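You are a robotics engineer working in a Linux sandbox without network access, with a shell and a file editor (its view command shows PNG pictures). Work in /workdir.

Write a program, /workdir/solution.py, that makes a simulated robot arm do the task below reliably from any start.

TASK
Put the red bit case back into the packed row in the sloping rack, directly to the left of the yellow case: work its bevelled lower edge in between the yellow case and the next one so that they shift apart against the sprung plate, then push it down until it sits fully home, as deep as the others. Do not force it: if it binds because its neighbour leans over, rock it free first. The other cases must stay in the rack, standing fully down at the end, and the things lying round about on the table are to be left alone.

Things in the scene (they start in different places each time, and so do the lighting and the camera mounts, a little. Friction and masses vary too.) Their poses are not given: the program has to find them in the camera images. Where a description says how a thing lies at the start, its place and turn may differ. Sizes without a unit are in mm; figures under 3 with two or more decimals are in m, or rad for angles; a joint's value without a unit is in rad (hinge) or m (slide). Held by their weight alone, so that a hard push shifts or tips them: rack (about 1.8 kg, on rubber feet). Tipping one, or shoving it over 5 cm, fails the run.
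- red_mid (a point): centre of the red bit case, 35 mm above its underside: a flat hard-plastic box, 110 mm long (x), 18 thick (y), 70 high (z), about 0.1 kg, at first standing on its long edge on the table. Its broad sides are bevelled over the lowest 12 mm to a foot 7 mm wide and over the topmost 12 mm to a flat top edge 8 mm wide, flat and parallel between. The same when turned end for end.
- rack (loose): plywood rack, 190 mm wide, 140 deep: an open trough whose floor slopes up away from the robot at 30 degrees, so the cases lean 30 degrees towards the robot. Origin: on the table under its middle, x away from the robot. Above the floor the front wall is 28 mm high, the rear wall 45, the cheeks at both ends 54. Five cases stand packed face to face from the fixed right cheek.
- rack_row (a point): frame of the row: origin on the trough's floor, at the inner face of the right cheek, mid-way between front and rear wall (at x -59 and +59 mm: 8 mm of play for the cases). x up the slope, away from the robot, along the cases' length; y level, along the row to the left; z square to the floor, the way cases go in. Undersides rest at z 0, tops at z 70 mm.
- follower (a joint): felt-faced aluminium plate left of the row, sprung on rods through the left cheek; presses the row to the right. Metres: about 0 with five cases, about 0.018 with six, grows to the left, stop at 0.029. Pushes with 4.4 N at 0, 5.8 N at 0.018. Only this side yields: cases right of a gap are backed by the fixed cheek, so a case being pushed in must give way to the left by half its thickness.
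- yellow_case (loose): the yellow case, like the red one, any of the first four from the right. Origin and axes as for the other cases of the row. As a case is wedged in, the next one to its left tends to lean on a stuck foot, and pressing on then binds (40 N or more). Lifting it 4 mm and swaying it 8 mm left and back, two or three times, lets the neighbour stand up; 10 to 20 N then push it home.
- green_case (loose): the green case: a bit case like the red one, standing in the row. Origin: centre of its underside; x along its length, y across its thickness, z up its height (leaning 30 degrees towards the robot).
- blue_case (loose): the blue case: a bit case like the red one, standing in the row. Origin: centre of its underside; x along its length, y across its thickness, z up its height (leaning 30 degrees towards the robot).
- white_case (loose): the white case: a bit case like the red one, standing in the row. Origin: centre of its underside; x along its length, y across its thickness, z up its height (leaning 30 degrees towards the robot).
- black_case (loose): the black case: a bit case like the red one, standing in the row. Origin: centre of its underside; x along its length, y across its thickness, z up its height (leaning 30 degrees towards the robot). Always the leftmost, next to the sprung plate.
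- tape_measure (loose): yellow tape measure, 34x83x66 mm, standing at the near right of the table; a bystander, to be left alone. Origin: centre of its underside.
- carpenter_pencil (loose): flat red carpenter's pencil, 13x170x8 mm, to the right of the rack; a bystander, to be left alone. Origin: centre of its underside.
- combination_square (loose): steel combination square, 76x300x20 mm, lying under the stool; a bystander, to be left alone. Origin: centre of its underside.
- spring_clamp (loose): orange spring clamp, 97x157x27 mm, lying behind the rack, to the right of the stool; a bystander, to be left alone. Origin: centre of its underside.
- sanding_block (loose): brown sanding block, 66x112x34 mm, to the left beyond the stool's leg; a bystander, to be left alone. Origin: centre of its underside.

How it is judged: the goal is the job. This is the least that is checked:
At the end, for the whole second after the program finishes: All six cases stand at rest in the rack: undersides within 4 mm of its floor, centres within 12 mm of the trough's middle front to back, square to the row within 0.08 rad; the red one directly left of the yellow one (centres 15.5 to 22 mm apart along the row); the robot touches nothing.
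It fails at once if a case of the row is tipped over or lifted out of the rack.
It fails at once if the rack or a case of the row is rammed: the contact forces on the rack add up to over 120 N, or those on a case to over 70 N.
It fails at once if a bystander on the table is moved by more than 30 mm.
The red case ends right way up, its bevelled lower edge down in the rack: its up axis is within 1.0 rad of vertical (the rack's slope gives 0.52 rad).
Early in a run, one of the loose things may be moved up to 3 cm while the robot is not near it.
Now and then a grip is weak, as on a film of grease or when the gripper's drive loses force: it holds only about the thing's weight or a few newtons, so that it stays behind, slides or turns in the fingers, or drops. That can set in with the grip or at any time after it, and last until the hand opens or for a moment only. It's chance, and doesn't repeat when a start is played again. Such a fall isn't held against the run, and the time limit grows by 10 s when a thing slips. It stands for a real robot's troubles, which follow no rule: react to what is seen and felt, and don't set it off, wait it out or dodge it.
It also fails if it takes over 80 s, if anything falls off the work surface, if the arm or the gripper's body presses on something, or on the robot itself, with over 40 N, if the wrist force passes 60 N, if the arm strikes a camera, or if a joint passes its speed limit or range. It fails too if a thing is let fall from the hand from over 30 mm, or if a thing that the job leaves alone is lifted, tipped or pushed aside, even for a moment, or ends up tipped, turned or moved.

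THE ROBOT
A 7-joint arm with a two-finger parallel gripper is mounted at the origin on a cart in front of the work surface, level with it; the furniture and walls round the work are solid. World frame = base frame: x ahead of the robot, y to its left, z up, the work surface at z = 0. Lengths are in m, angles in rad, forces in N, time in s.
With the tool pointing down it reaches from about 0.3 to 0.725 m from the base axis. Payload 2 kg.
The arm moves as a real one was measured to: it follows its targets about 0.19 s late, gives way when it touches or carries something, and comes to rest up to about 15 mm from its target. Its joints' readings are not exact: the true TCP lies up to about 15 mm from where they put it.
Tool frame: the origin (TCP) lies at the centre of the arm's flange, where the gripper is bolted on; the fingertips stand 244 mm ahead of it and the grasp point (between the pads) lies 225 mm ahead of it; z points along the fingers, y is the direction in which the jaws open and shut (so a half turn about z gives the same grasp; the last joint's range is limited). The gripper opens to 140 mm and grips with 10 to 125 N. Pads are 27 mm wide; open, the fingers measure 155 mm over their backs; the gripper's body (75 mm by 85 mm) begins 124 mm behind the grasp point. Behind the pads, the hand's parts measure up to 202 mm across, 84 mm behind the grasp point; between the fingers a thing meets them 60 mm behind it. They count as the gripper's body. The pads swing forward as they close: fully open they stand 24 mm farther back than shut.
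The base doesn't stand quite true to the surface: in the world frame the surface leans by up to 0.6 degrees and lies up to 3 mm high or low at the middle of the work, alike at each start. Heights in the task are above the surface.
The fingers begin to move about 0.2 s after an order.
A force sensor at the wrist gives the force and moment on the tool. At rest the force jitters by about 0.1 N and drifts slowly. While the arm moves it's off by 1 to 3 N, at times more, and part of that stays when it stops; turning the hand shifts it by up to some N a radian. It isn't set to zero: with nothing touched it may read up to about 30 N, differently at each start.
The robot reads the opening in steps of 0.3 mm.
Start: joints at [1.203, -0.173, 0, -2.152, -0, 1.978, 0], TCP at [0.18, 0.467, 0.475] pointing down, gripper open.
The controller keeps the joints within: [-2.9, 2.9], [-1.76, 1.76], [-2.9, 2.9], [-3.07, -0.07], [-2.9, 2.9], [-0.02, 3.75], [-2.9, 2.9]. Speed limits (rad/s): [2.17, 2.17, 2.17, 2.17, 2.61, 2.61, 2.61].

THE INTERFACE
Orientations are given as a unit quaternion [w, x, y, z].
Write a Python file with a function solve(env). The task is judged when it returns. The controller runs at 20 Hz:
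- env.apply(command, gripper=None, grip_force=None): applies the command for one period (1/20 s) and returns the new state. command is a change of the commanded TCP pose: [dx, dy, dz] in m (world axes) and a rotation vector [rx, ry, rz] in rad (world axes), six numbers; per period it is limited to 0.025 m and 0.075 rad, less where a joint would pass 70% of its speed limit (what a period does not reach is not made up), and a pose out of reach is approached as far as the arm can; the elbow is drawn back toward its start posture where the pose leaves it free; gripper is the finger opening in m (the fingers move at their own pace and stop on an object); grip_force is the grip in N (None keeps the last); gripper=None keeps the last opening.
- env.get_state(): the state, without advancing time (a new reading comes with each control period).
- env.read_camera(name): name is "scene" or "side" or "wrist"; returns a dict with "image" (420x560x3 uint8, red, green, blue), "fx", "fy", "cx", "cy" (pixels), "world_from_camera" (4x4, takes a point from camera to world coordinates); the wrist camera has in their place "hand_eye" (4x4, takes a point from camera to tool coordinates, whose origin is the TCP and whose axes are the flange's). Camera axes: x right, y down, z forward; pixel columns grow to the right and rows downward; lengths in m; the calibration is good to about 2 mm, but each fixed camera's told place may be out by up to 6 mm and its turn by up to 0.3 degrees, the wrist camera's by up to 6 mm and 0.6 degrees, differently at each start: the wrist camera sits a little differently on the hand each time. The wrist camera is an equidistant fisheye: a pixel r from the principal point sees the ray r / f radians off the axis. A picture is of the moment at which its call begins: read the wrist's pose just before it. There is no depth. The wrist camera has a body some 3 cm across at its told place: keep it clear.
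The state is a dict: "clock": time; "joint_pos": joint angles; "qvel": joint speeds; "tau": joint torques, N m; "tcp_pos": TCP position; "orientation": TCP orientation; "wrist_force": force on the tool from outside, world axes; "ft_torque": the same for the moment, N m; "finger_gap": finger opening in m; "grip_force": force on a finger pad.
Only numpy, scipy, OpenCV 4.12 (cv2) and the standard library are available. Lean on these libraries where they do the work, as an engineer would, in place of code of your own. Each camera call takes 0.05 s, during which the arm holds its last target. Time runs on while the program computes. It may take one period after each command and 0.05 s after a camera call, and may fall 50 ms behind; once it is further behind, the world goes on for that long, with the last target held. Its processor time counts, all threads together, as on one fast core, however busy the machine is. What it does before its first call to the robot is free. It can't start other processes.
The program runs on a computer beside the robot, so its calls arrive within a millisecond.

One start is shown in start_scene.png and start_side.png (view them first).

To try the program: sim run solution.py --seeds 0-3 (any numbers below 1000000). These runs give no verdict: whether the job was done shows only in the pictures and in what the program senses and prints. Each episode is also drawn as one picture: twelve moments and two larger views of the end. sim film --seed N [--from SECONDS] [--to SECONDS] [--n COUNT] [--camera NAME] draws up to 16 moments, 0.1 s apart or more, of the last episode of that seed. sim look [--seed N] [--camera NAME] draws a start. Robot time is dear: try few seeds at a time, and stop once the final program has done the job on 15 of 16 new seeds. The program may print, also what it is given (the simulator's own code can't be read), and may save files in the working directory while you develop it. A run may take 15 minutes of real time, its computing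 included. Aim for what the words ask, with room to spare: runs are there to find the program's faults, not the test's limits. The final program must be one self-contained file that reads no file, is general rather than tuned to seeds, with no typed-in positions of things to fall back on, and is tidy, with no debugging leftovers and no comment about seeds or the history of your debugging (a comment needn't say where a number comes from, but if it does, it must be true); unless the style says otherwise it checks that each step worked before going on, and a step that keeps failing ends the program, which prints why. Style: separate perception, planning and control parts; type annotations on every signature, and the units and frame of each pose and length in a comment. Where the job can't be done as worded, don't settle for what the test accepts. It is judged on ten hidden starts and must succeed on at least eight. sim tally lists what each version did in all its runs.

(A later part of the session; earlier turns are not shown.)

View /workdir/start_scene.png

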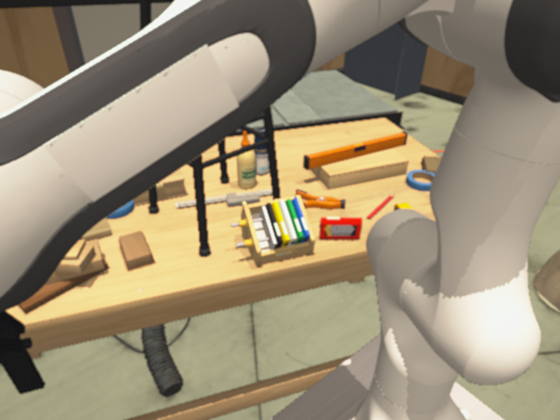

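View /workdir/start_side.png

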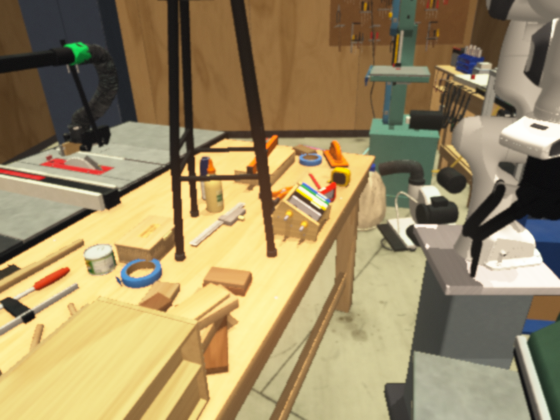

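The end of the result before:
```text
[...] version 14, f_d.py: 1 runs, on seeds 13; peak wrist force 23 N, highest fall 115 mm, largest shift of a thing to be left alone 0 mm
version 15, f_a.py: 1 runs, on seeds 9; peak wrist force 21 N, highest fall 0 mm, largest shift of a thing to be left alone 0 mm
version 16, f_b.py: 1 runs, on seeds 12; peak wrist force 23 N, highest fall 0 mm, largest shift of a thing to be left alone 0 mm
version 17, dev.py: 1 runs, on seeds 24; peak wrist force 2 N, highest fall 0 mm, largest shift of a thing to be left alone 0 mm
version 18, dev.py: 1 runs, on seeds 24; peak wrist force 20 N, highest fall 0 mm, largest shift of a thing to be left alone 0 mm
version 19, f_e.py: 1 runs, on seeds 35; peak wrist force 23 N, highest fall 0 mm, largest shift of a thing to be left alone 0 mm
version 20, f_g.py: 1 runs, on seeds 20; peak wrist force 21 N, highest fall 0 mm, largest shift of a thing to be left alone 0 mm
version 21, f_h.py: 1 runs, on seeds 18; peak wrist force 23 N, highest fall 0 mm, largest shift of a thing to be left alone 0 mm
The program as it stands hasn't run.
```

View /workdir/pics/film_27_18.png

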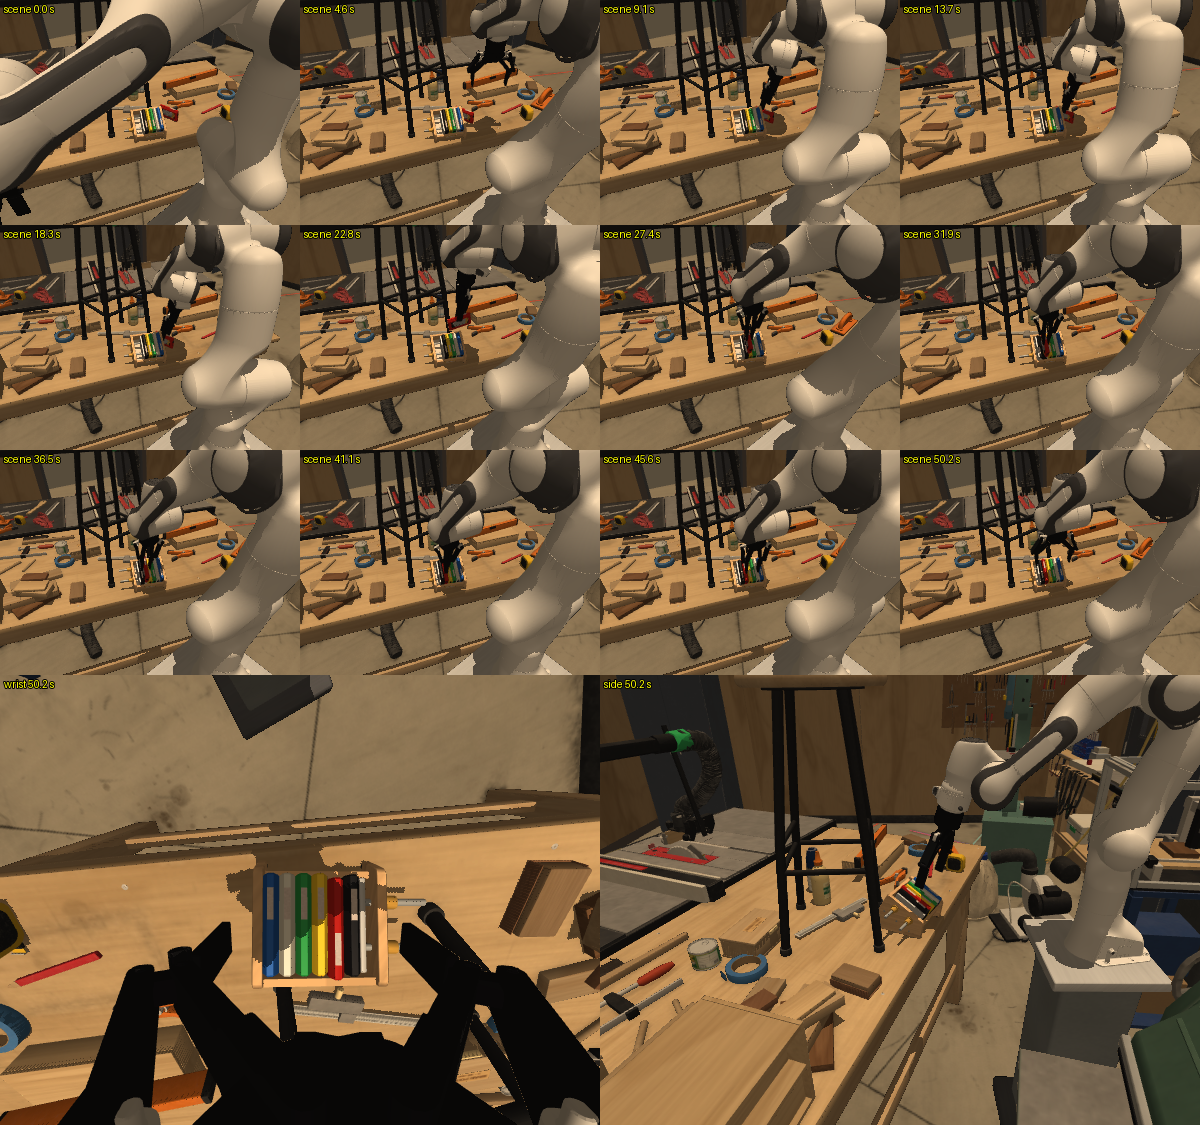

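```bash
cd /workdir; sed -n 324,600p solution.py
```

```bash
cd /workdir; sed -n 600,870p solution.py; cat d/t1.py; cat src/z_rec.py; ls d/*.pkl -lt | head -30
```

```text


def search_row(view: View, near: Array, yaw: float, order: Sequence[str] | None = None) -> tuple[Array, list[str]]:
    """A first pose of the row with its top near a point (m, world) and a heading (rad).

    Also returns the cases' colours from the right, which are found if no order is given.
    """
    names = ("blue", "green", "yellow", "white", "black")
    orders = np.array([[names.index(name) for name in order]] if order else
                      [first + (4,) for first in itertools.permutations(range(4))])
    # Points (m, x and y on a case's top) that show its colour, and ones that show its label.
    spots = [(x, y) for x in (-0.050, -0.044, 0.0, 0.025, 0.050) for y in (-0.004, 0.004)]
    labelled = [(-0.036, 0.0), (-0.022, 0.0), (-0.008, 0.0)]
    probes = np.array([[(x, (slot + 0.5) * THICKNESS + y, HEIGHT) for x, y in spots + labelled] for slot in range(5)])
    best = (0.0, np.eye(4), orders[0])
    for yaw_step, yaws, step, places in ((0.07, 2 if order else 7, 0.004, 11), (0.02, 3, 0.0013, 4)):
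        grid = step * np.array(list(itertools.product(range(-places, places + 1), repeat=2)))
        grid = near + np.c_[grid, np.zeros(len(grid))]
        for trial in yaw + yaw_step * np.arange(-yaws, yaws + 1):
            slant = turn("zy", trial, -SLOPE) @ shift(*-ROW_TOP)
            pixels = view.project(grid[:, None, None] + transform(slant, probes))
            hits = np.stack([view.has(name, pixels[:, :, :len(spots)]).sum(axis=2) for name in names], axis=2)
            hits += view.has("white", pixels[:, :, len(spots):]).sum(axis=2, keepdims=True)
            scores = hits[:, np.arange(5), orders].mean(axis=2) / probes.shape[1]
            place, pick = np.unravel_index(scores.argmax(), scores.shape)
            if scores.max() > best[0]:
                best = (scores.max(), shift(*grid[place]) @ slant, orders[pick])
        near, yaw = transform(best[1], ROW_TOP), heading(best[1])
    return best[1], [names[k] for k in best[2]]


def fit_row(view: View, guess: Array, order: Sequence[str], rough: bool = True) -> Fit:
    """The row's pose, from a guess that is good to some mm if rough, else to one or two."""
    spread = (0.01, 0.01, 0.01, 0.006, 0.006, 0.05) if rough else (0.003, 0.003, 0.002, 0.003, 0.003, 0.01)
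    reaches = (7, 4, 2, 2) if rough else (4, 2, 2)
    return fit_edges(view, lambda eye: row_edges(order, eye), guess, ROW_TOP, spread, reaches)


def standing_errors(view: View, row: Array, order: Sequence[str]) -> dict[str, Array]:
    """How far (m, row x and y) the top of each case that can be made out is from its place in a packed row."""
    errors = {}
    for slot, colour in enumerate(order):
        top = np.array([0.0, (slot + 0.5) * THICKNESS, HEIGHT])
        fits = [fit_edges(view, lambda eye: top_edges(order, slot, eye, end), row, top,
                          (0.01, 0.003, 0.0003, 0.001, 0.001, 0.01), (10, 4, 2))
                for end in ((1, -1) if colour == "red" else (1,))]
        fit = max(fits, key=lambda candidate: candidate.support)
        if fit.support > 0.5:
            errors[colour] = (transform(inverse(row) @ fit.pose, top) - top)[:2]
    return errors


def fit_case(view: View, guess: Array, spread: Sequence[float], reaches: Sequence[int]) -> Fit:
    """The red case's pose from a guess at it; spread and reaches as for fit_edges."""
    def model(eye: Array) -> list[Edge]:
        """The outline, and the label if it shows, from a point (m, case frame)."""
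        return outline_edges(eye) + (label_edges("red", end=end) if eye[2] > HEIGHT + 0.05 else [])

    probes = np.linspace((LABEL_X[0], 0.0, HEIGHT), (LABEL_X[1], 0.0, HEIGHT), 14)[1:-1]  # m, case frame
    first, second = (view.has("white", view.project(transform(guess, probes * (sign, 1, 1)))) for sign in (1, -1))
    end = 1 if first.sum() >= second.sum() else -1
    return fit_edges(view, model, guess, GRIP_MIDDLE, spread, reaches)


def fit_between_fingers(view: View, expected: Array, usual_support: float) -> Fit:
    """The red case's pose between the pads, where it may have slid or turned from an expected pose.

    usual_support is the end_support that the case gave when it was gripped.
    """
    spread = (0.005, 0.002, 0.008, 0.006, 0.08, 0.01)
    fits = [fit_case(view, expected, spread, (8, 4, 2))]
    if fits[0].end_support < 0.7 * usual_support or has_moved(fits[0].pose, expected):
        for slide, angle in itertools.product((-0.006, 0.01), (0.0, 0.2, -0.2, 0.45, -0.45)):
            guess = expected @ shift(*GRIP_MIDDLE) @ turn("y", angle) @ shift(z=slide) @ shift(*-GRIP_MIDDLE)
            fits.append(fit_case(view, guess, spread, (14, 7, 3, 2)))
    return max(fits, key=lambda fit: fit.support + fit.end_support)


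def has_moved(case: Array, before: Array) -> bool:
    """Whether two poses of the held case differ by more than the camera's scatter."""
    change = difference(case @ shift(*GRIP_MIDDLE), before @ shift(*GRIP_MIDDLE))
    return bool(np.linalg.norm(change[:3]) > 0.003 or np.linalg.norm(change[3:]) > 0.06)


def slipped_pose(view: View, expected: Array, usual_support: float) -> Array | None:
    """The held case's new pose if that explains the picture clearly better than the expected one, else None."""
    free = fit_between_fingers(view, expected, usual_support)
    if free.support < 0.35 or not has_moved(free.pose, expected):
        return None
    still = fit_case(view, expected, (1e-4, 3e-4, 1e-4, 1e-3, 1e-3, 2e-3), (3,))
    return free.pose if free.end_support > still.end_support + 0.08 else None


def outline_match(view: View, red: Array, pose: Array, reach: int) -> tuple[float, Array]:
    """How well (up to 1) a case's outline matches a red mask within reach px, and the shift (px)."""
    hull = cv2.convexHull(view.project(transform(pose, CASE_CORNERS)).astype(np.float32)).reshape(-1, 2)
    corner = np.floor(hull.min(axis=0)).astype(int) - 6
    size = np.ceil(hull.max(axis=0)).astype(int) + 7 - corner
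    if size.max() > 400:
        return 0.0, np.zeros(2)
    polygon = np.rint((hull - corner) * 16).astype(np.int32)
    body = cv2.fillConvexPoly(np.zeros(size[::-1], np.float32), polygon, 1.0, shift=4)
    ring = cv2.dilate(body, np.ones((11, 11), np.uint8)) - body
    window = cv2.warpAffine(red, np.c_[np.eye(2), reach - corner], tuple(size + 2 * reach), flags=cv2.INTER_NEAREST)
    scores = cv2.matchTemplate(window, body / body.sum() - ring / ring.sum(), cv2.TM_CCORR)
    _, score, _, place = cv2.minMaxLoc(scores)
    return score, np.array(place, float) - reach


def search_case(view: View, attitudes: Sequence[Array]) -> tuple[float, Array]:
    """The best match (up to 1) and pose of the red case, trying poses at the world's origin anywhere on the table."""
    closed = cv2.morphologyEx(view.masks["red"].astype(np.uint8), cv2.MORPH_CLOSE, np.ones((5, 5), np.uint8))
    blobs = cv2.findContours(closed, cv2.RETR_EXTERNAL, cv2.CHAIN_APPROX_NONE)[0]
    blobs = [b for b in sorted(blobs, key=cv2.contourArea)[-3:] if cv2.contourArea(b) > 300]
    red = cv2.drawContours(np.zeros(closed.shape, np.float32), blobs, -1, 1.0, cv2.FILLED)
    best = (0.0, np.eye(4))
    for blob, attitude in itertools.product(blobs, attitudes):
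        middle = transform(attitude, CASE_MIDDLE)
        pixel = blob.reshape(-1, 2).mean(axis=0)
        for reach in (50, 6):
            pose = shift(*view.on_level(pixel, middle[2]) - middle) @ attitude
            score, offset = outline_match(view, red, pose, reach)
            pixel = pixel + offset
        if score > best[0]:
            best = (score, shift(*view.on_level(pixel, middle[2]) - middle) @ attitude)
    return best


def camera_correction(view: View) -> Array | None:
    """The move (tip frame) that takes the wrist camera from its told pose to where the open fingertips put it."""
    fit = fit_edges(view, lambda eye: finger_edges(), view.tip, np.zeros(3),
                    (0.02, 0.02, 0.02, 1e-5, 1e-5, 0.03), (18, 18, 8, 3, 2))
    return inverse(fit.pose) @ view.tip if fit.support > 0.7 else None


# ======================================================================================
# Planning
# ======================================================================================

GRIP_DEPTH = 0.023  # m, fingertips below the case's top edge
GRIP_LEAN = 0.26  # rad, of the hand along the case: half the rack's slope, which keeps the elbow open
EASY_REACH = 0.69  # m from the base axis, for the top of the last link
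WRIST_TO_TIP = 0.35  # m, from there to the fingertips
HOVER = 0.006  # m, the case's foot above the row's tops before it goes in
TRAVEL_HEIGHT = 0.21  # m, world z of the fingertips at which a held case clears the rack
WEDGE_DEPTHS = (0.0033, BEVEL, 2 * BEVEL)  # m, depths of the foot at which the bevels change contact
WEDGE_SHIFTS = (0.0, 0.004, THICKNESS / 2)  # m, how far left the case has given way by then
LEFT_BIAS = 0.0006  # m, offsets the hand's drift to the right on its way down


def hand_on_case(depth: float, lean: float = GRIP_LEAN) -> Array:
    """Tip pose in the case frame: fingertips a depth (m) below the top edge, hand leaning (rad) towards +x."""
    return shift(z=HEIGHT - depth) @ turn("yx", lean, np.pi)


def raised(pose: Array, height: float) -> Array:
    """The same pose at another height (m, world z)."""
    return shift(z=height - pose[2, 3]) @ pose


def survey_pose(row_top: Array, swing: float = 0.0, out: float = 0.0) -> Array:
    """Tip pose that shows the wrist camera the row (m, world), then swung about the base (rad) and moved out (m)."""
    bearing, radius = np.arctan2(row_top[1], row_top[0]) + swing, np.hypot(row_top[0], row_top[1]) - 0.03 + out
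    return turn("z", bearing) @ shift(radius, 0, 0.24) @ turn("yx", -0.2, np.pi)


def via_pose(start: Array, goal: Array) -> Array:
    """A tip pose midway between two others and well in towards the base, clear of the stool."""
    middle = displaced(start, difference(goal, start) / 2)
    middle[:2, 3] *= 0.44 / np.hypot(*middle[:2, 3])
    return middle


def facing_for_grasp(case: Array, row: Array) -> Array:
    """The case's pose, or the same turned end for end, whichever is better to take it by.

    That is the smaller turn of the wrist, but beyond the rack, where the stool's leg
    stands, the hand leans away to the right.
    """
    beyond = np.hypot(*case[:2, 3]) > np.hypot(*row[:2, 3]) + 0.02
    wanted = np.arctan2(case[1, 3], case[0, 3]) - (1.1 if beyond else 0.2)
    return case if abs(wrapped(heading(case) - wanted)) < np.pi / 2 else case @ turn("z", np.pi)


def lean_for_grasp(case: Array) -> float:
    """The hand's lean (rad) on the case at a pose: the usual one, unless that would stretch the arm."""
    radius = np.hypot(*case[:2, 3])
    outward = float(case[:2, 0] @ case[:2, 3]) / radius
    if outward <= 0:
        return GRIP_LEAN
    return float(np.clip((EASY_REACH - radius) / (WRIST_TO_TIP * outward), 0.0, GRIP_LEAN))


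def slot_pose(seam: float, depth: float) -> Array:
    """The case's pose in the row frame, its foot a depth (m) below the tops at a seam (m, row y)."""
    return shift(PLAY / 2, seam + LEFT_BIAS + float(np.interp(depth, WEDGE_DEPTHS, WEDGE_SHIFTS)), HEIGHT - depth)


def fingertips_on_case() -> Array:
    """Tip pose in the case frame with the leading corner of the shut fingers on the middle of its top."""
    return shift(z=HEIGHT) @ turn("yx", GRIP_LEAN, np.pi) @ shift(x=-PAD_WIDTH / 2)


# ======================================================================================
# Control
# ======================================================================================

PERIOD = 0.05  # s
PRESS_SPEED, ACCELERATION = 0.025, 1.2  # m/s and m/s^2, of the tip
TURN_SPEED, TURN_ACCELERATION = 1.2, 4.0  # rad/s and rad/s^2, of the hand
# The arm's links as modified Denavit-Hartenberg rows: a (m), d (m), alpha (quarter turns).
LINKS = ((0, 0.333, 0), (0, 0, -1), (0, 0.316, 1), (0.0825, 0, 1), (-0.0825, 0.384, -1), (0, 0, 1), (0.088, 0.107, 1))
JOINT_SPEEDS = 0.5 * np.array([2.17, 2.17, 2.17, 2.17, 2.61, 2.61, 2.61])  # rad/s, half the limits
# A model of how the arm follows its target: springs and dampers at the flange
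# (N/m, N m/rad, and per speed) and at the joints, and dry friction in the joints (N m).
FLANGE_SPRINGS, JOINT_SPRINGS = np.diag([400] * 3 + [15] * 3), np.diag([40, 30, 50, 25, 35, 25, 10])
FLANGE_DAMPERS, JOINT_DAMPERS = np.diag([37] * 3 + [2] * 3), np.diag([4, 6, 5, 5, 3, 2, 1])
JOINT_FRICTION = np.array([0.75, 0.85, 0.57, 0.79, 0.86, 0.80, 0.35])


def jacobians(joints: Array) -> tuple[Array, Array]:
    """The Jacobians (world axes) of the flange and of the tip at joint angles (rad)."""
    frame, frames = np.eye(4), []
    for (a, d, quarters), angle in zip(LINKS, joints):
        ca, sa, c, s = float(quarters == 0), quarters, np.cos(angle), np.sin(angle)
        frame = frame @ np.array([[c, -s, 0, a], [s * ca, c * ca, -sa, -d * sa],
                                  [s * sa, c * sa, ca, d * ca], [0, 0, 0, 1]])
        frames.append(frame)
    axes, origins = np.array(frames)[:, :3, 2], np.array(frames)[:, :3, 3]
    flange, tip = (np.vstack([np.cross(axes, pose[:3, 3] - origins).T, axes.T])
                   for pose in (frame, frame @ TOOL_TIP))
    return flange, tip


class Robot:
    """Servos the tip frame to reference poses against the joints' friction; takes pictures."""

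    def __init__(self, env: Any) -> None:
        self.env = env
        self.state = env.get_state()
        self.reference = self.tip  # tip pose being followed
        self.recent = deque([self.reference] * 5, maxlen=5)  # references over the arm's lag
        self.command = self.reference @ inverse(TOOL_TIP)  # flange pose last sent
        self.trim = np.zeros(6)  # N and N m at the tip, world axes: integral of the pose error
        self.force_zero = self.state["wrist_force"]  # N, world axes
        self.opening, self.grip = FULL_GAP, 20.0  # m and N, as ordered
        self.camera_fix = np.eye(4)  # see camera_correction

    @property
    def tip(self) -> Array:
        """Pose of the tip frame, by the joints' readings."""
        flange = shift(*self.state["tcp_pos"])
        flange[:3, :3] = Rotation.from_quat(self.state["orientation"], scalar_first=True).as_matrix()
        return flange @ TOOL_TIP

    @property
    def force(self) -> Array:
        """Force on the hand (N, world axes) since the last tare."""
        return self.state["wrist_force"] - self.force_zero

    @property
    def gap(self) -> float:
        """Finger opening (m)."""
        return self.state["finger_gap"]

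    def step(self, reference: Array, thrust: Array | None = None) -> None:
        """Follow a tip pose for one period, bearing on with an extra force (N, world axes)."""
        flange, tip_jacobian = jacobians(self.state["joint_pos"])
        to_joints = np.linalg.pinv(tip_jacobian)
        compliance = np.linalg.inv(flange.T @ FLANGE_SPRINGS @ flange + JOINT_SPRINGS)
        speeds = to_joints @ difference(reference, self.reference) / PERIOD
        self.reference = reference
        self.recent.append(reference)
        tip = self.tip
        if thrust is None:
            thrust = np.zeros(3)
            gain = 0.7 * PERIOD / (1 + (abs(speeds).max() / 0.15) ** 2)
```

```text
            gain = 0.7 * PERIOD / (1 + (abs(speeds).max() / 0.15) ** 2)
            stiffness = np.linalg.inv(tip_jacobian @ compliance @ tip_jacobian.T)
            self.trim = (self.trim + gain * stiffness @ difference(self.recent[0], tip)).clip(-4, 4)
        # Each joint gets the torque that cancels its friction in the way it still has to go.
        to_go = to_joints @ (difference(reference, tip) - 0.15 * tip_jacobian @ self.state["qvel"])
        torque = (tip_jacobian.T @ self.trim + tip_jacobian[:3].T @ thrust
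                  + JOINT_FRICTION * (to_go / 0.001).clip(-1, 1)
                  + 0.5 * (flange.T @ FLANGE_DAMPERS @ flange + JOINT_DAMPERS) @ speeds)
        change = difference(displaced(reference @ inverse(TOOL_TIP), flange @ compliance @ torque), self.command)
        # Stay inside what the controller passes on, so that its target remains known.
        change /= max(1.0, np.linalg.norm(change[:3]) / 0.024, np.linalg.norm(change[3:]) / 0.072,
                      (abs(np.linalg.pinv(flange) @ change) / (1.3 * JOINT_SPEEDS * PERIOD)).max())
        self.command = displaced(self.command, change)
        self.state = self.env.apply(change, gripper=self.opening, grip_force=self.grip)

    def wait(self, seconds: float) -> None:
        """Hold the reference for a time (s)."""
        for _ in range(round(seconds / PERIOD)):
            self.step(self.reference)

    def settle(self, tolerance: float = 0.001, patience: float = 1.2) -> None:
        """Hold until the tip rests within a tolerance (m) of its reference, or patience (s) runs out."""
        steady = 0
        for _ in range(round(patience / PERIOD)):
            self.step(self.reference)
            error = difference(self.reference, self.tip)
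            close = np.linalg.norm(error[:3]) < tolerance and np.linalg.norm(error[3:]) < 6 * tolerance
            steady = steady + 1 if close else 0
            if steady >= 3:
                return

    def path_to(self, goal: Array, speed: float) -> list[Array]:
        """Tip poses, one a period, along a smooth straight move at up to a speed (m/s)."""
        start = self.reference
        change = difference(goal, start)
        distance, angle = np.linalg.norm(change[:3]), np.linalg.norm(change[3:])
        duration = max(0.25, 1.5 * distance / speed, 1.5 * angle / TURN_SPEED,
                       np.sqrt(6 * distance / ACCELERATION), np.sqrt(6 * angle / TURN_ACCELERATION))
        joints = self.state["joint_pos"].copy()
        for _ in range(6):
            rates = np.linalg.pinv(jacobians(joints)[1]) @ change
            duration = max(duration, 1.5 * (abs(rates) / JOINT_SPEEDS).max())
            joints += rates / 6
        shares = np.linspace(0, 1, int(np.ceil(duration / PERIOD)) + 1)[1:]
        return [displaced(start, change * u * u * (3 - 2 * u)) for u in shares]

    def move(self, goal: Array, speed: float = 0.35, watch: Callable[[], bool] | None = None) -> bool:
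        """Move the tip straight to a pose at up to a speed (m/s); False if watch, asked each period, says no."""
        for pose in self.path_to(goal, speed):
            self.step(pose)
            if min(np.linalg.norm(self.tip[:3, 3] - past[:3, 3]) for past in self.recent) > 0.04:
                raise StepFailed("the arm does not follow: it is blocked or out of reach")
            if watch and not watch():
                return False
        return True

    def tare(self) -> None:
        """Take the present force as zero."""
        readings = []
        for _ in range(3):
            self.step(self.reference)
            readings.append(self.state["wrist_force"])
        self.force_zero = np.mean(readings, axis=0)

    def set_fingers(self, opening: float, grip: float = 20.0) -> None:
        """Order an opening (m) and a grip (N), and wait until the fingers have stopped."""
        self.opening, self.grip = opening, grip
        gaps: deque[float] = deque(maxlen=4)
        self.wait(0.2)
        for _ in range(50):
            self.step(self.reference)
            gaps.append(self.gap)
            if len(gaps) == gaps.maxlen and np.ptp(gaps) < 0.0004:
                return

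    def look(self, name: str = "wrist") -> View:
        """Take a picture with the named camera."""
        self.state = self.env.get_state()
        tip = self.tip
        shot = self.env.read_camera(name)
        self.recent.append(self.reference)  # the arm holds its target meanwhile
        fisheye = "hand_eye" in shot
        camera = (tip @ self.camera_fix @ inverse(TOOL_TIP) @ shot["hand_eye"] if fisheye
                  else shot["world_from_camera"])
        return View(shot["image"], colour_masks(shot["image"]), np.array([shot["fx"], shot["fy"]]),
                    np.array([shot["cx"], shot["cy"]]), fisheye, camera, tip)

    def press(self, pose_at: Callable[[float], Array], depth_now: Callable[[], float], goal: float, down: Array,
              limit: float, aid: Callable[[float], Array] | None = None, watch: Callable[[], bool] | None = None) -> bool:
        """Advance along a path to a depth (m); False if a force limit (N) or watch stops it first.

        pose_at gives the tip pose at a depth, depth_now the depth reached, and down the
        path's unit direction in world axes. aid gives a further force (N, world axes) at
        a depth. The force felt is fed forward, as the arm is too soft to press otherwise.
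        """
        depth, bearing, strained = depth_now(), 0.0, 0
        cap = max(limit - 6.0, 0.0)  # N; the lead of the reference adds the rest
        reached: deque[float] = deque(maxlen=30)
        while True:
            reached.append(depth_now())
            felt = -float(self.force @ down)
            strained = strained + 1 if bearing > 0.97 * cap else 0
            stalled = ((strained >= 8 and reached[-1] - reached[-6] < 0.0004)
                       or (len(reached) == reached.maxlen and reached[-1] - reached[0] < 0.0005))
            arrived = reached[-1] > goal - 0.0007
            if arrived or stalled or felt > limit or np.linalg.norm(self.force) > limit + 8 or (watch and not watch()):
                return arrived
            bearing += 0.6 * (float(np.clip(felt - 1.0, 0.0, cap)) - bearing)
            depth = min(depth + PRESS_SPEED * PERIOD, reached[-1] + 0.005, goal + 0.002)
            thrust = bearing * down + (aid(reached[-1]) if aid else 0.0)
            self.step(pose_at(depth), thrust if thrust.any() else None)

    def relax(self) -> None:
        """Stop pressing and stay where the hand is."""
        self.reference = self.tip
        for _ in range(4):
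            self.step(self.reference, np.zeros(3))

    def pull(self, goal: Array, up: Array) -> None:
        """Draw back to a nearby tip pose along a unit direction (world) against a few N of friction."""
        for _ in range(14):
            if (goal[:3, 3] - self.tip[:3, 3]) @ up < 0.001:
                break
            self.step(displaced(self.reference, 0.4 * difference(goal, self.reference)),
                      up * np.clip(-self.force @ up, 0.0, 8.0))
        self.step(goal, np.zeros(3))

    def sway(self, side: Array, distance: float, limit: float) -> None:
        """Shove a distance (m) along a unit direction (world) with up to a force (N), and come back."""
        home, start, shove, farthest = self.reference, self.tip[:3, 3], 4.0, 0.0
        for count in range(1, 31):
            felt = -float(self.force @ side)
            farthest = max(farthest, float((self.tip[:3, 3] - start) @ side))
            if farthest > distance - 0.001 or felt > limit:
                break
            shove += 0.6 * (max(felt + 2.0, 3.0) - shove)
            self.step(shift(*side * min(0.002 * count, distance)) @ home, shove * side)
        for count in range(7, -1, -1):
            shove += 0.6 * (0.7 * max(-float(self.force @ side), 0.0) * (count > 1) - shove)
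            self.step(shift(*side * farthest * max(count - 2, 0) / 6) @ home, shove * side)


# ======================================================================================
# The job
# ======================================================================================

GRIP, HARD_GRIP = 65.0, 120.0  # N
PUSH_LIMIT = 24.0  # N, more than this counts as binding
# A shove to the left (N) by depth (m): nearly the spring's force while wedging, so that less thrust is needed.
AID_DEPTHS, AID_FORCES = (0.003, 0.006, 0.024, 0.030), (0.0, 4.5, 4.5, 2.0)
HELD_DEPTH = 0.041  # m, how deep the case goes before the fingers would meet its neighbours
SEATED = HEIGHT - 0.002  # m, the least depth that counts as home
SPREAD_SETBACK = 0.0015  # m, how much farther back the fingertips stand when they span four cases
LATEST_FEEL = 68.0  # s, after which feeling the row would overrun the time limit
STANDING = [turn("z", angle) for angle in np.arange(18) * np.pi / 18]  # attitudes of a case on its foot


class Job:
    """The steps of the task, each with its check."""

    def __init__(self, env: Any) -> None:
        self.robot = Robot(env)
        self.row = np.eye(4)  # pose of the row
        self.order: list[str] = []  # its colours from the right
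        self.spot = np.eye(4)  # pose in which the red case stood on the table
        self.held = np.eye(4)  # pose of the red case in the tip frame
        self.held_support = 0.0  # how well its ends showed when it was gripped
        self.lean = GRIP_LEAN  # rad, of the hand on the case
        self.way_back: list[Array] = []  # tip poses passed while carrying it, the latest first
        self.last_check = 0.0  # s, when the grip was last looked at
        self.slipped = False  # whether the present grip has proved weak

    def run(self) -> None:
        """Do the whole job; raises StepFailed if a step keeps failing."""
        self.find_row()
        case = None
        for _ in range(4):
            if not self.pick_up(self.find_case() if case is None else case):
                case = None
            elif self.carry():
                break
            else:
                case = self.put_back()
        else:
            raise StepFailed("the red case could not be picked up and carried")
        self.wedge_in()
        self.push_home()
        if self.robot.state["clock"] < LATEST_FEEL:
            self.inspect(self.feel_row())
        else:
            self.say("no time is left to feel the other cases")
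            self.inspect(0.0)

    def say(self, text: str) -> None:
        """Print a line of progress."""
        print(f"{self.robot.state['clock']:5.1f} s  {text}")

    def rise_to(self, height: float) -> None:
        """Lift the fingertips straight up to a height (m, world z), unless they are above it."""
        if self.robot.reference[2, 3] < height:
            self.robot.move(raised(self.robot.reference, height))

    # ---- where things are ----

    @property
    def seam(self) -> float:
        """Row y (m) of the yellow case's left face."""
        return (self.order.index("yellow") + 1) * THICKNESS

    @property
    def down(self) -> Array:
        """The way cases go in, world axes."""
        return -self.row[:3, 2]

    def depth(self) -> float:
        """How far (m) the red case's foot is below the row's tops, if it lies at self.held."""
        return HEIGHT - float((inverse(self.row) @ self.robot.tip @ self.held)[2, 3])

    def hand_at(self, depth: float, aside: float = 0.0) -> Array:
        """The tip pose that has the red case at a depth (m) in its slot, or aside (m) to the left of it."""
        return self.row @ shift(y=aside) @ slot_pose(self.seam, depth) @ inverse(self.held)

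    def find_row(self) -> None:
        """Calibrate the wrist camera, then find the row's pose and order."""
        robot = self.robot
        fix = camera_correction(robot.look())
        near = spot_row(robot.look("scene"))
        robot.move(via_pose(robot.tip, survey_pose(near)), 0.5)
        for swing in (0.0, -0.1, 0.1):
            robot.move(survey_pose(near, swing), 0.5)
            robot.settle(0.004)
            fix = camera_correction(robot.look()) if fix is None else fix
            if fix is None:
                continue
            robot.camera_fix = fix
            view = robot.look()
            near = spot_row(view)
            guess, self.order = search_row(view, near, float(np.arctan2(near[1], near[0])))
            fit = fit_row(view, guess, self.order)
            if fit.support > 0.5:
                self.row = fit.pose
                self.say(f"row from the right: {', '.join(self.order)}")
                return
        raise StepFailed("the fingertips cannot be made out" if fix is None else "the row cannot be made out")

    def find_case(self) -> Array:
        """A first pose of the red case, standing on the table."""
        robot = self.robot
        self.rise_to(TRAVEL_HEIGHT)
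        for swing, out in ((-0.33, 0.04), (-0.5, 0.04), (-0.27, 0.09), (-0.15, 0.0)):  # rad and m, from the row
            robot.move(survey_pose(transform(self.row, ROW_TOP), swing, out), 0.5)
            robot.set_fingers(FULL_GAP)
            robot.settle(0.004)
            view = robot.look()
            score, guess = search_case(view, STANDING)
            fit = fit_case(view, guess, (0.01, 0.01, 0.008, 0.006, 0.006, 0.1), (8, 5, 3, 2))
            if score > 0.45 and fit.support > 0.42:
                return fit.pose
        raise StepFailed("the red case is not to be seen standing on the table")

    # ---- taking and carrying the case ----

    def pick_up(self, case: Array) -> bool:
        """Grip the standing case, given a first pose of it; False if that missed."""
        robot = self.robot
        case = facing_for_grasp(case, self.row)
        lean = self.lean = lean_for_grasp(case)
        robot.opening = 0.05
        over = raised(case @ hand_on_case(0.0, lean), TRAVEL_HEIGHT)
        change = difference(over, robot.reference)
        if np.linalg.norm(change[:2]) > 0.03 or np.linalg.norm(change[3:]) > 0.6:
import sys,types,pickle,time,numpy as np,cv2
np.set_printoptions(precision=2,suppress=True,linewidth=200)
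S=types.ModuleType('S');sys.modules['S']=S;exec(open('/workdir/src/a_geom.py').read()+open('/workdir/src/b_per.py').read(),S.__dict__)
from S import *
def mkview(s,c,corr=np.eye(4)):
    T=np.eye(4);T[:3,:3]=Rotation.from_quat(s['orientation'],scalar_first=True).as_matrix();T[:3,3]=s['tcp_pos']
    fe='hand_eye' in c
    return View(c['image'],colour_masks(c['image']),np.array([c['fx'],c['fy']]),np.array([c['cx'],c['cy']]),fe,T@TOOL_TIP@corr@inverse(TOOL_TIP)@c['hand_eye'] if fe else c['world_from_camera'],T@TOOL_TIP)
def draw(v,pose,edges,K=4,size=200):
    P=sample_edges(edges)[0];px=v.project(transform(pose,P));c=((px.min(0)+px.max(0))/2-size/2).astype(int)
    im=cv2.resize(cv2.warpAffine(v.image[...,::-1].copy(),np.c_[np.eye(2),-c],(size,size)),None,fx=K,fy=K,interpolation=cv2.INTER_CUBIC)
    for p in (px-c+.5)*K-.5: cv2.circle(im,tuple(np.rint(p).astype(int)),1,(255,0,255),-1)
    return im
def sheet(t,n=2,f='/workdir/d/m.png'):
    t=list(t)
    while len(t)%n:t.append(t[0]*0)
    cv2.imwrite(f,np.vstack([np.hstack(t[i:i+n]) for i in range(0,len(t),n)]))
def show(p): return np.r_[p[:3,3]*1e3,Rotation.from_matrix(p[:3,:3]).as_euler('ZYX',degrees=True)]
def eye(v,p): return transform(inverse(p),v.camera[:3,3])
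if __name__=='__main__':
  l,p=pickle.load(open('/workdir/d/p2.pkl','rb'));V=[mkview(s,c) for n,s,c in p]
  for v in V: print(np.array(camera_correction(v,.14),float)*1e3,end=' ')
  corr=camera_correction(V[1],.14);V=[mkview(s,c,corr) for n,s,c in p]
  l,p1=pickle.load(open('/workdir/d/p1.pkl','rb'));near=spot_row(mkview(*p1[0][1:]));print(near)
  t=time.process_time();g,o=search_row(V[1],near);print(show(g),o,time.process_time()-t);T=[]
  for v in V[1:7]:
    t=time.process_time();f=fit_row(v,g,o);print(show(f.pose@shift(0,.045,.07)),f.support,time.process_time()-t);g=shift(*f.pose[:3,3])@turn('zy',heading(f.pose),-SLOPE);T.append(draw(v,f.pose,row_edges(o,eye(v,f.pose))))
  U=[]
  for v in [V[1]]+V[7:]:
    t=time.process_time();sc,g=search_case(v,[turn('z',a) for a in np.arange(18)*np.pi/18]);t=time.process_time()-t
    f=fit_case(v,g,(.01,.01,.015,.006,.006,.1));print(round(sc,2),round(t,2),show(g),show(f.pose),f.support);U.append(draw(v,f.pose,outline_edges(eye(v,f.pose))+label_edges('red')+label_edges('red',end=-1)))
  sheet([T[4],T[3],U[2],U[4]])
def report(v,pose,edges):
    out=[]
    for e in edges:
        if np.linalg.norm(np.subtract(e.end,e.start))<=.003: continue
        P,Dn,I,C=sample_edges([e])
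        px,ah,inn=(v.project(transform(pose,q)) for q in (P,P+1e-4*Dn,I));n=(ah-px)[:,::-1]*(1,-1);n*=(np.sign(((px-inn)*n).sum(1))/np.linalg.norm(n,axis=1))[:,None]
        off,f=find_borders(v,px,n,C,3);out.append('%5.2f(%d)'%(np.median(off[f]),f.sum()) if f.sum()>0 else '  -  ')
    return ' '.join(out)
def load(f):
    l,p=pickle.load(open(f,'rb'));fix=camera_correction(mkview(*p[0][1:]));V=[mkview(s,c,fix) for n,s,c in p]
    for v,(n,s,c) in zip(V,p): v.t=s['clock'];v.s=s
    return l,V

CLOCK=[0.0]
def fault(s,g,f): return g,f
def dbg(t,*a,quiet=False):
    def sh(p): return np.round(np.r_[p[:3,3]*1e3,Rotation.from_matrix(p[:3,:3]).as_euler('ZYX',degrees=True)],1)
    if not quiet: print('      [%.1f]'%CLOCK[0],t,*[('%s %.2f/%.2f'%(sh(x.pose),x.support,x.end_support) if isinstance(x,Fit) else sh(x)) for x in a])

_solve = solve
def solve(env):
    import pickle, traceback
    np.set_printoptions(precision=2, suppress=True, linewidth=200)
    log, pics = [], []
    class Rec:
        def get_state(s): return env.get_state()
        def apply(s, c, gripper=None, grip_force=None):
            gripper, grip_force = fault(env.get_state(), gripper, grip_force)
            st = env.apply(c, gripper=gripper, grip_force=grip_force); log.append((np.array(c), gripper, st)); CLOCK[0]=st['clock']; return st
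        def read_camera(s, n):
            st = env.get_state(); c = env.read_camera(n); pics.append((n, st, c)); return c
    try: _solve(Rec())
    except Exception: traceback.print_exc()
    name = 'd/r_%06d.pkl' % (abs(log[0][2]['wrist_force'][0]) * 1e4)
    pickle.dump((log, pics), open(name, 'wb')); print('REC', name)
-rw-r--r-- 1 agent agent 33773135 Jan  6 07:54 d/r_077724.pkl
-rw-r--r-- 1 agent agent 32327327 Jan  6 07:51 d/r_156291.pkl
-rw-r--r-- 1 agent agent 43046196 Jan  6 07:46 d/r_083087.pkl
-rw-r--r-- 1 agent agent 30171357 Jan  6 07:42 d/r_027163.pkl
-rw-r--r-- 1 agent agent 40185671 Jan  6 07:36 d/r_057656.pkl
-rw-r--r-- 1 agent agent 28039654 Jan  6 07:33 d/r_073364.pkl
-rw-r--r-- 1 agent agent 35965807 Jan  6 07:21 d/r_034300.pkl
-rw-r--r-- 1 agent agent 43856502 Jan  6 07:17 d/r_047589.pkl
-rw-r--r-- 1 agent agent 31682495 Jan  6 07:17 d/r_109778.pkl
-rw-r--r-- 1 agent agent  5038538 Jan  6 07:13 d/r_073695.pkl
-rw-r--r-- 1 agent agent 29428240 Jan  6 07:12 d/r_001624.pkl
-rw-r--r-- 1 agent agent 30264055 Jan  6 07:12 d/r_072168.pkl
-rw-r--r-- 1 agent agent 27324527 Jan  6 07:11 d/r_030990.pkl
-rw-r--r-- 1 agent agent 23730835 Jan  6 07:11 d/r_038642.pkl
-rw-r--r-- 1 agent agent 27223745 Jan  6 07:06 d/r_006747.pkl
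-rw-r--r-- 1 agent agent 25119419 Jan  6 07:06 d/r_163218.pkl
-rw-r--r-- 1 agent agent 27244902 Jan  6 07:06 d/r_065939.pkl
-rw-r--r-- 1 agent agent  8187037 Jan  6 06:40 d/p2.pkl
-rw-r--r-- 1 agent agent 10894791 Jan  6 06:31 d/p1.pkl
```

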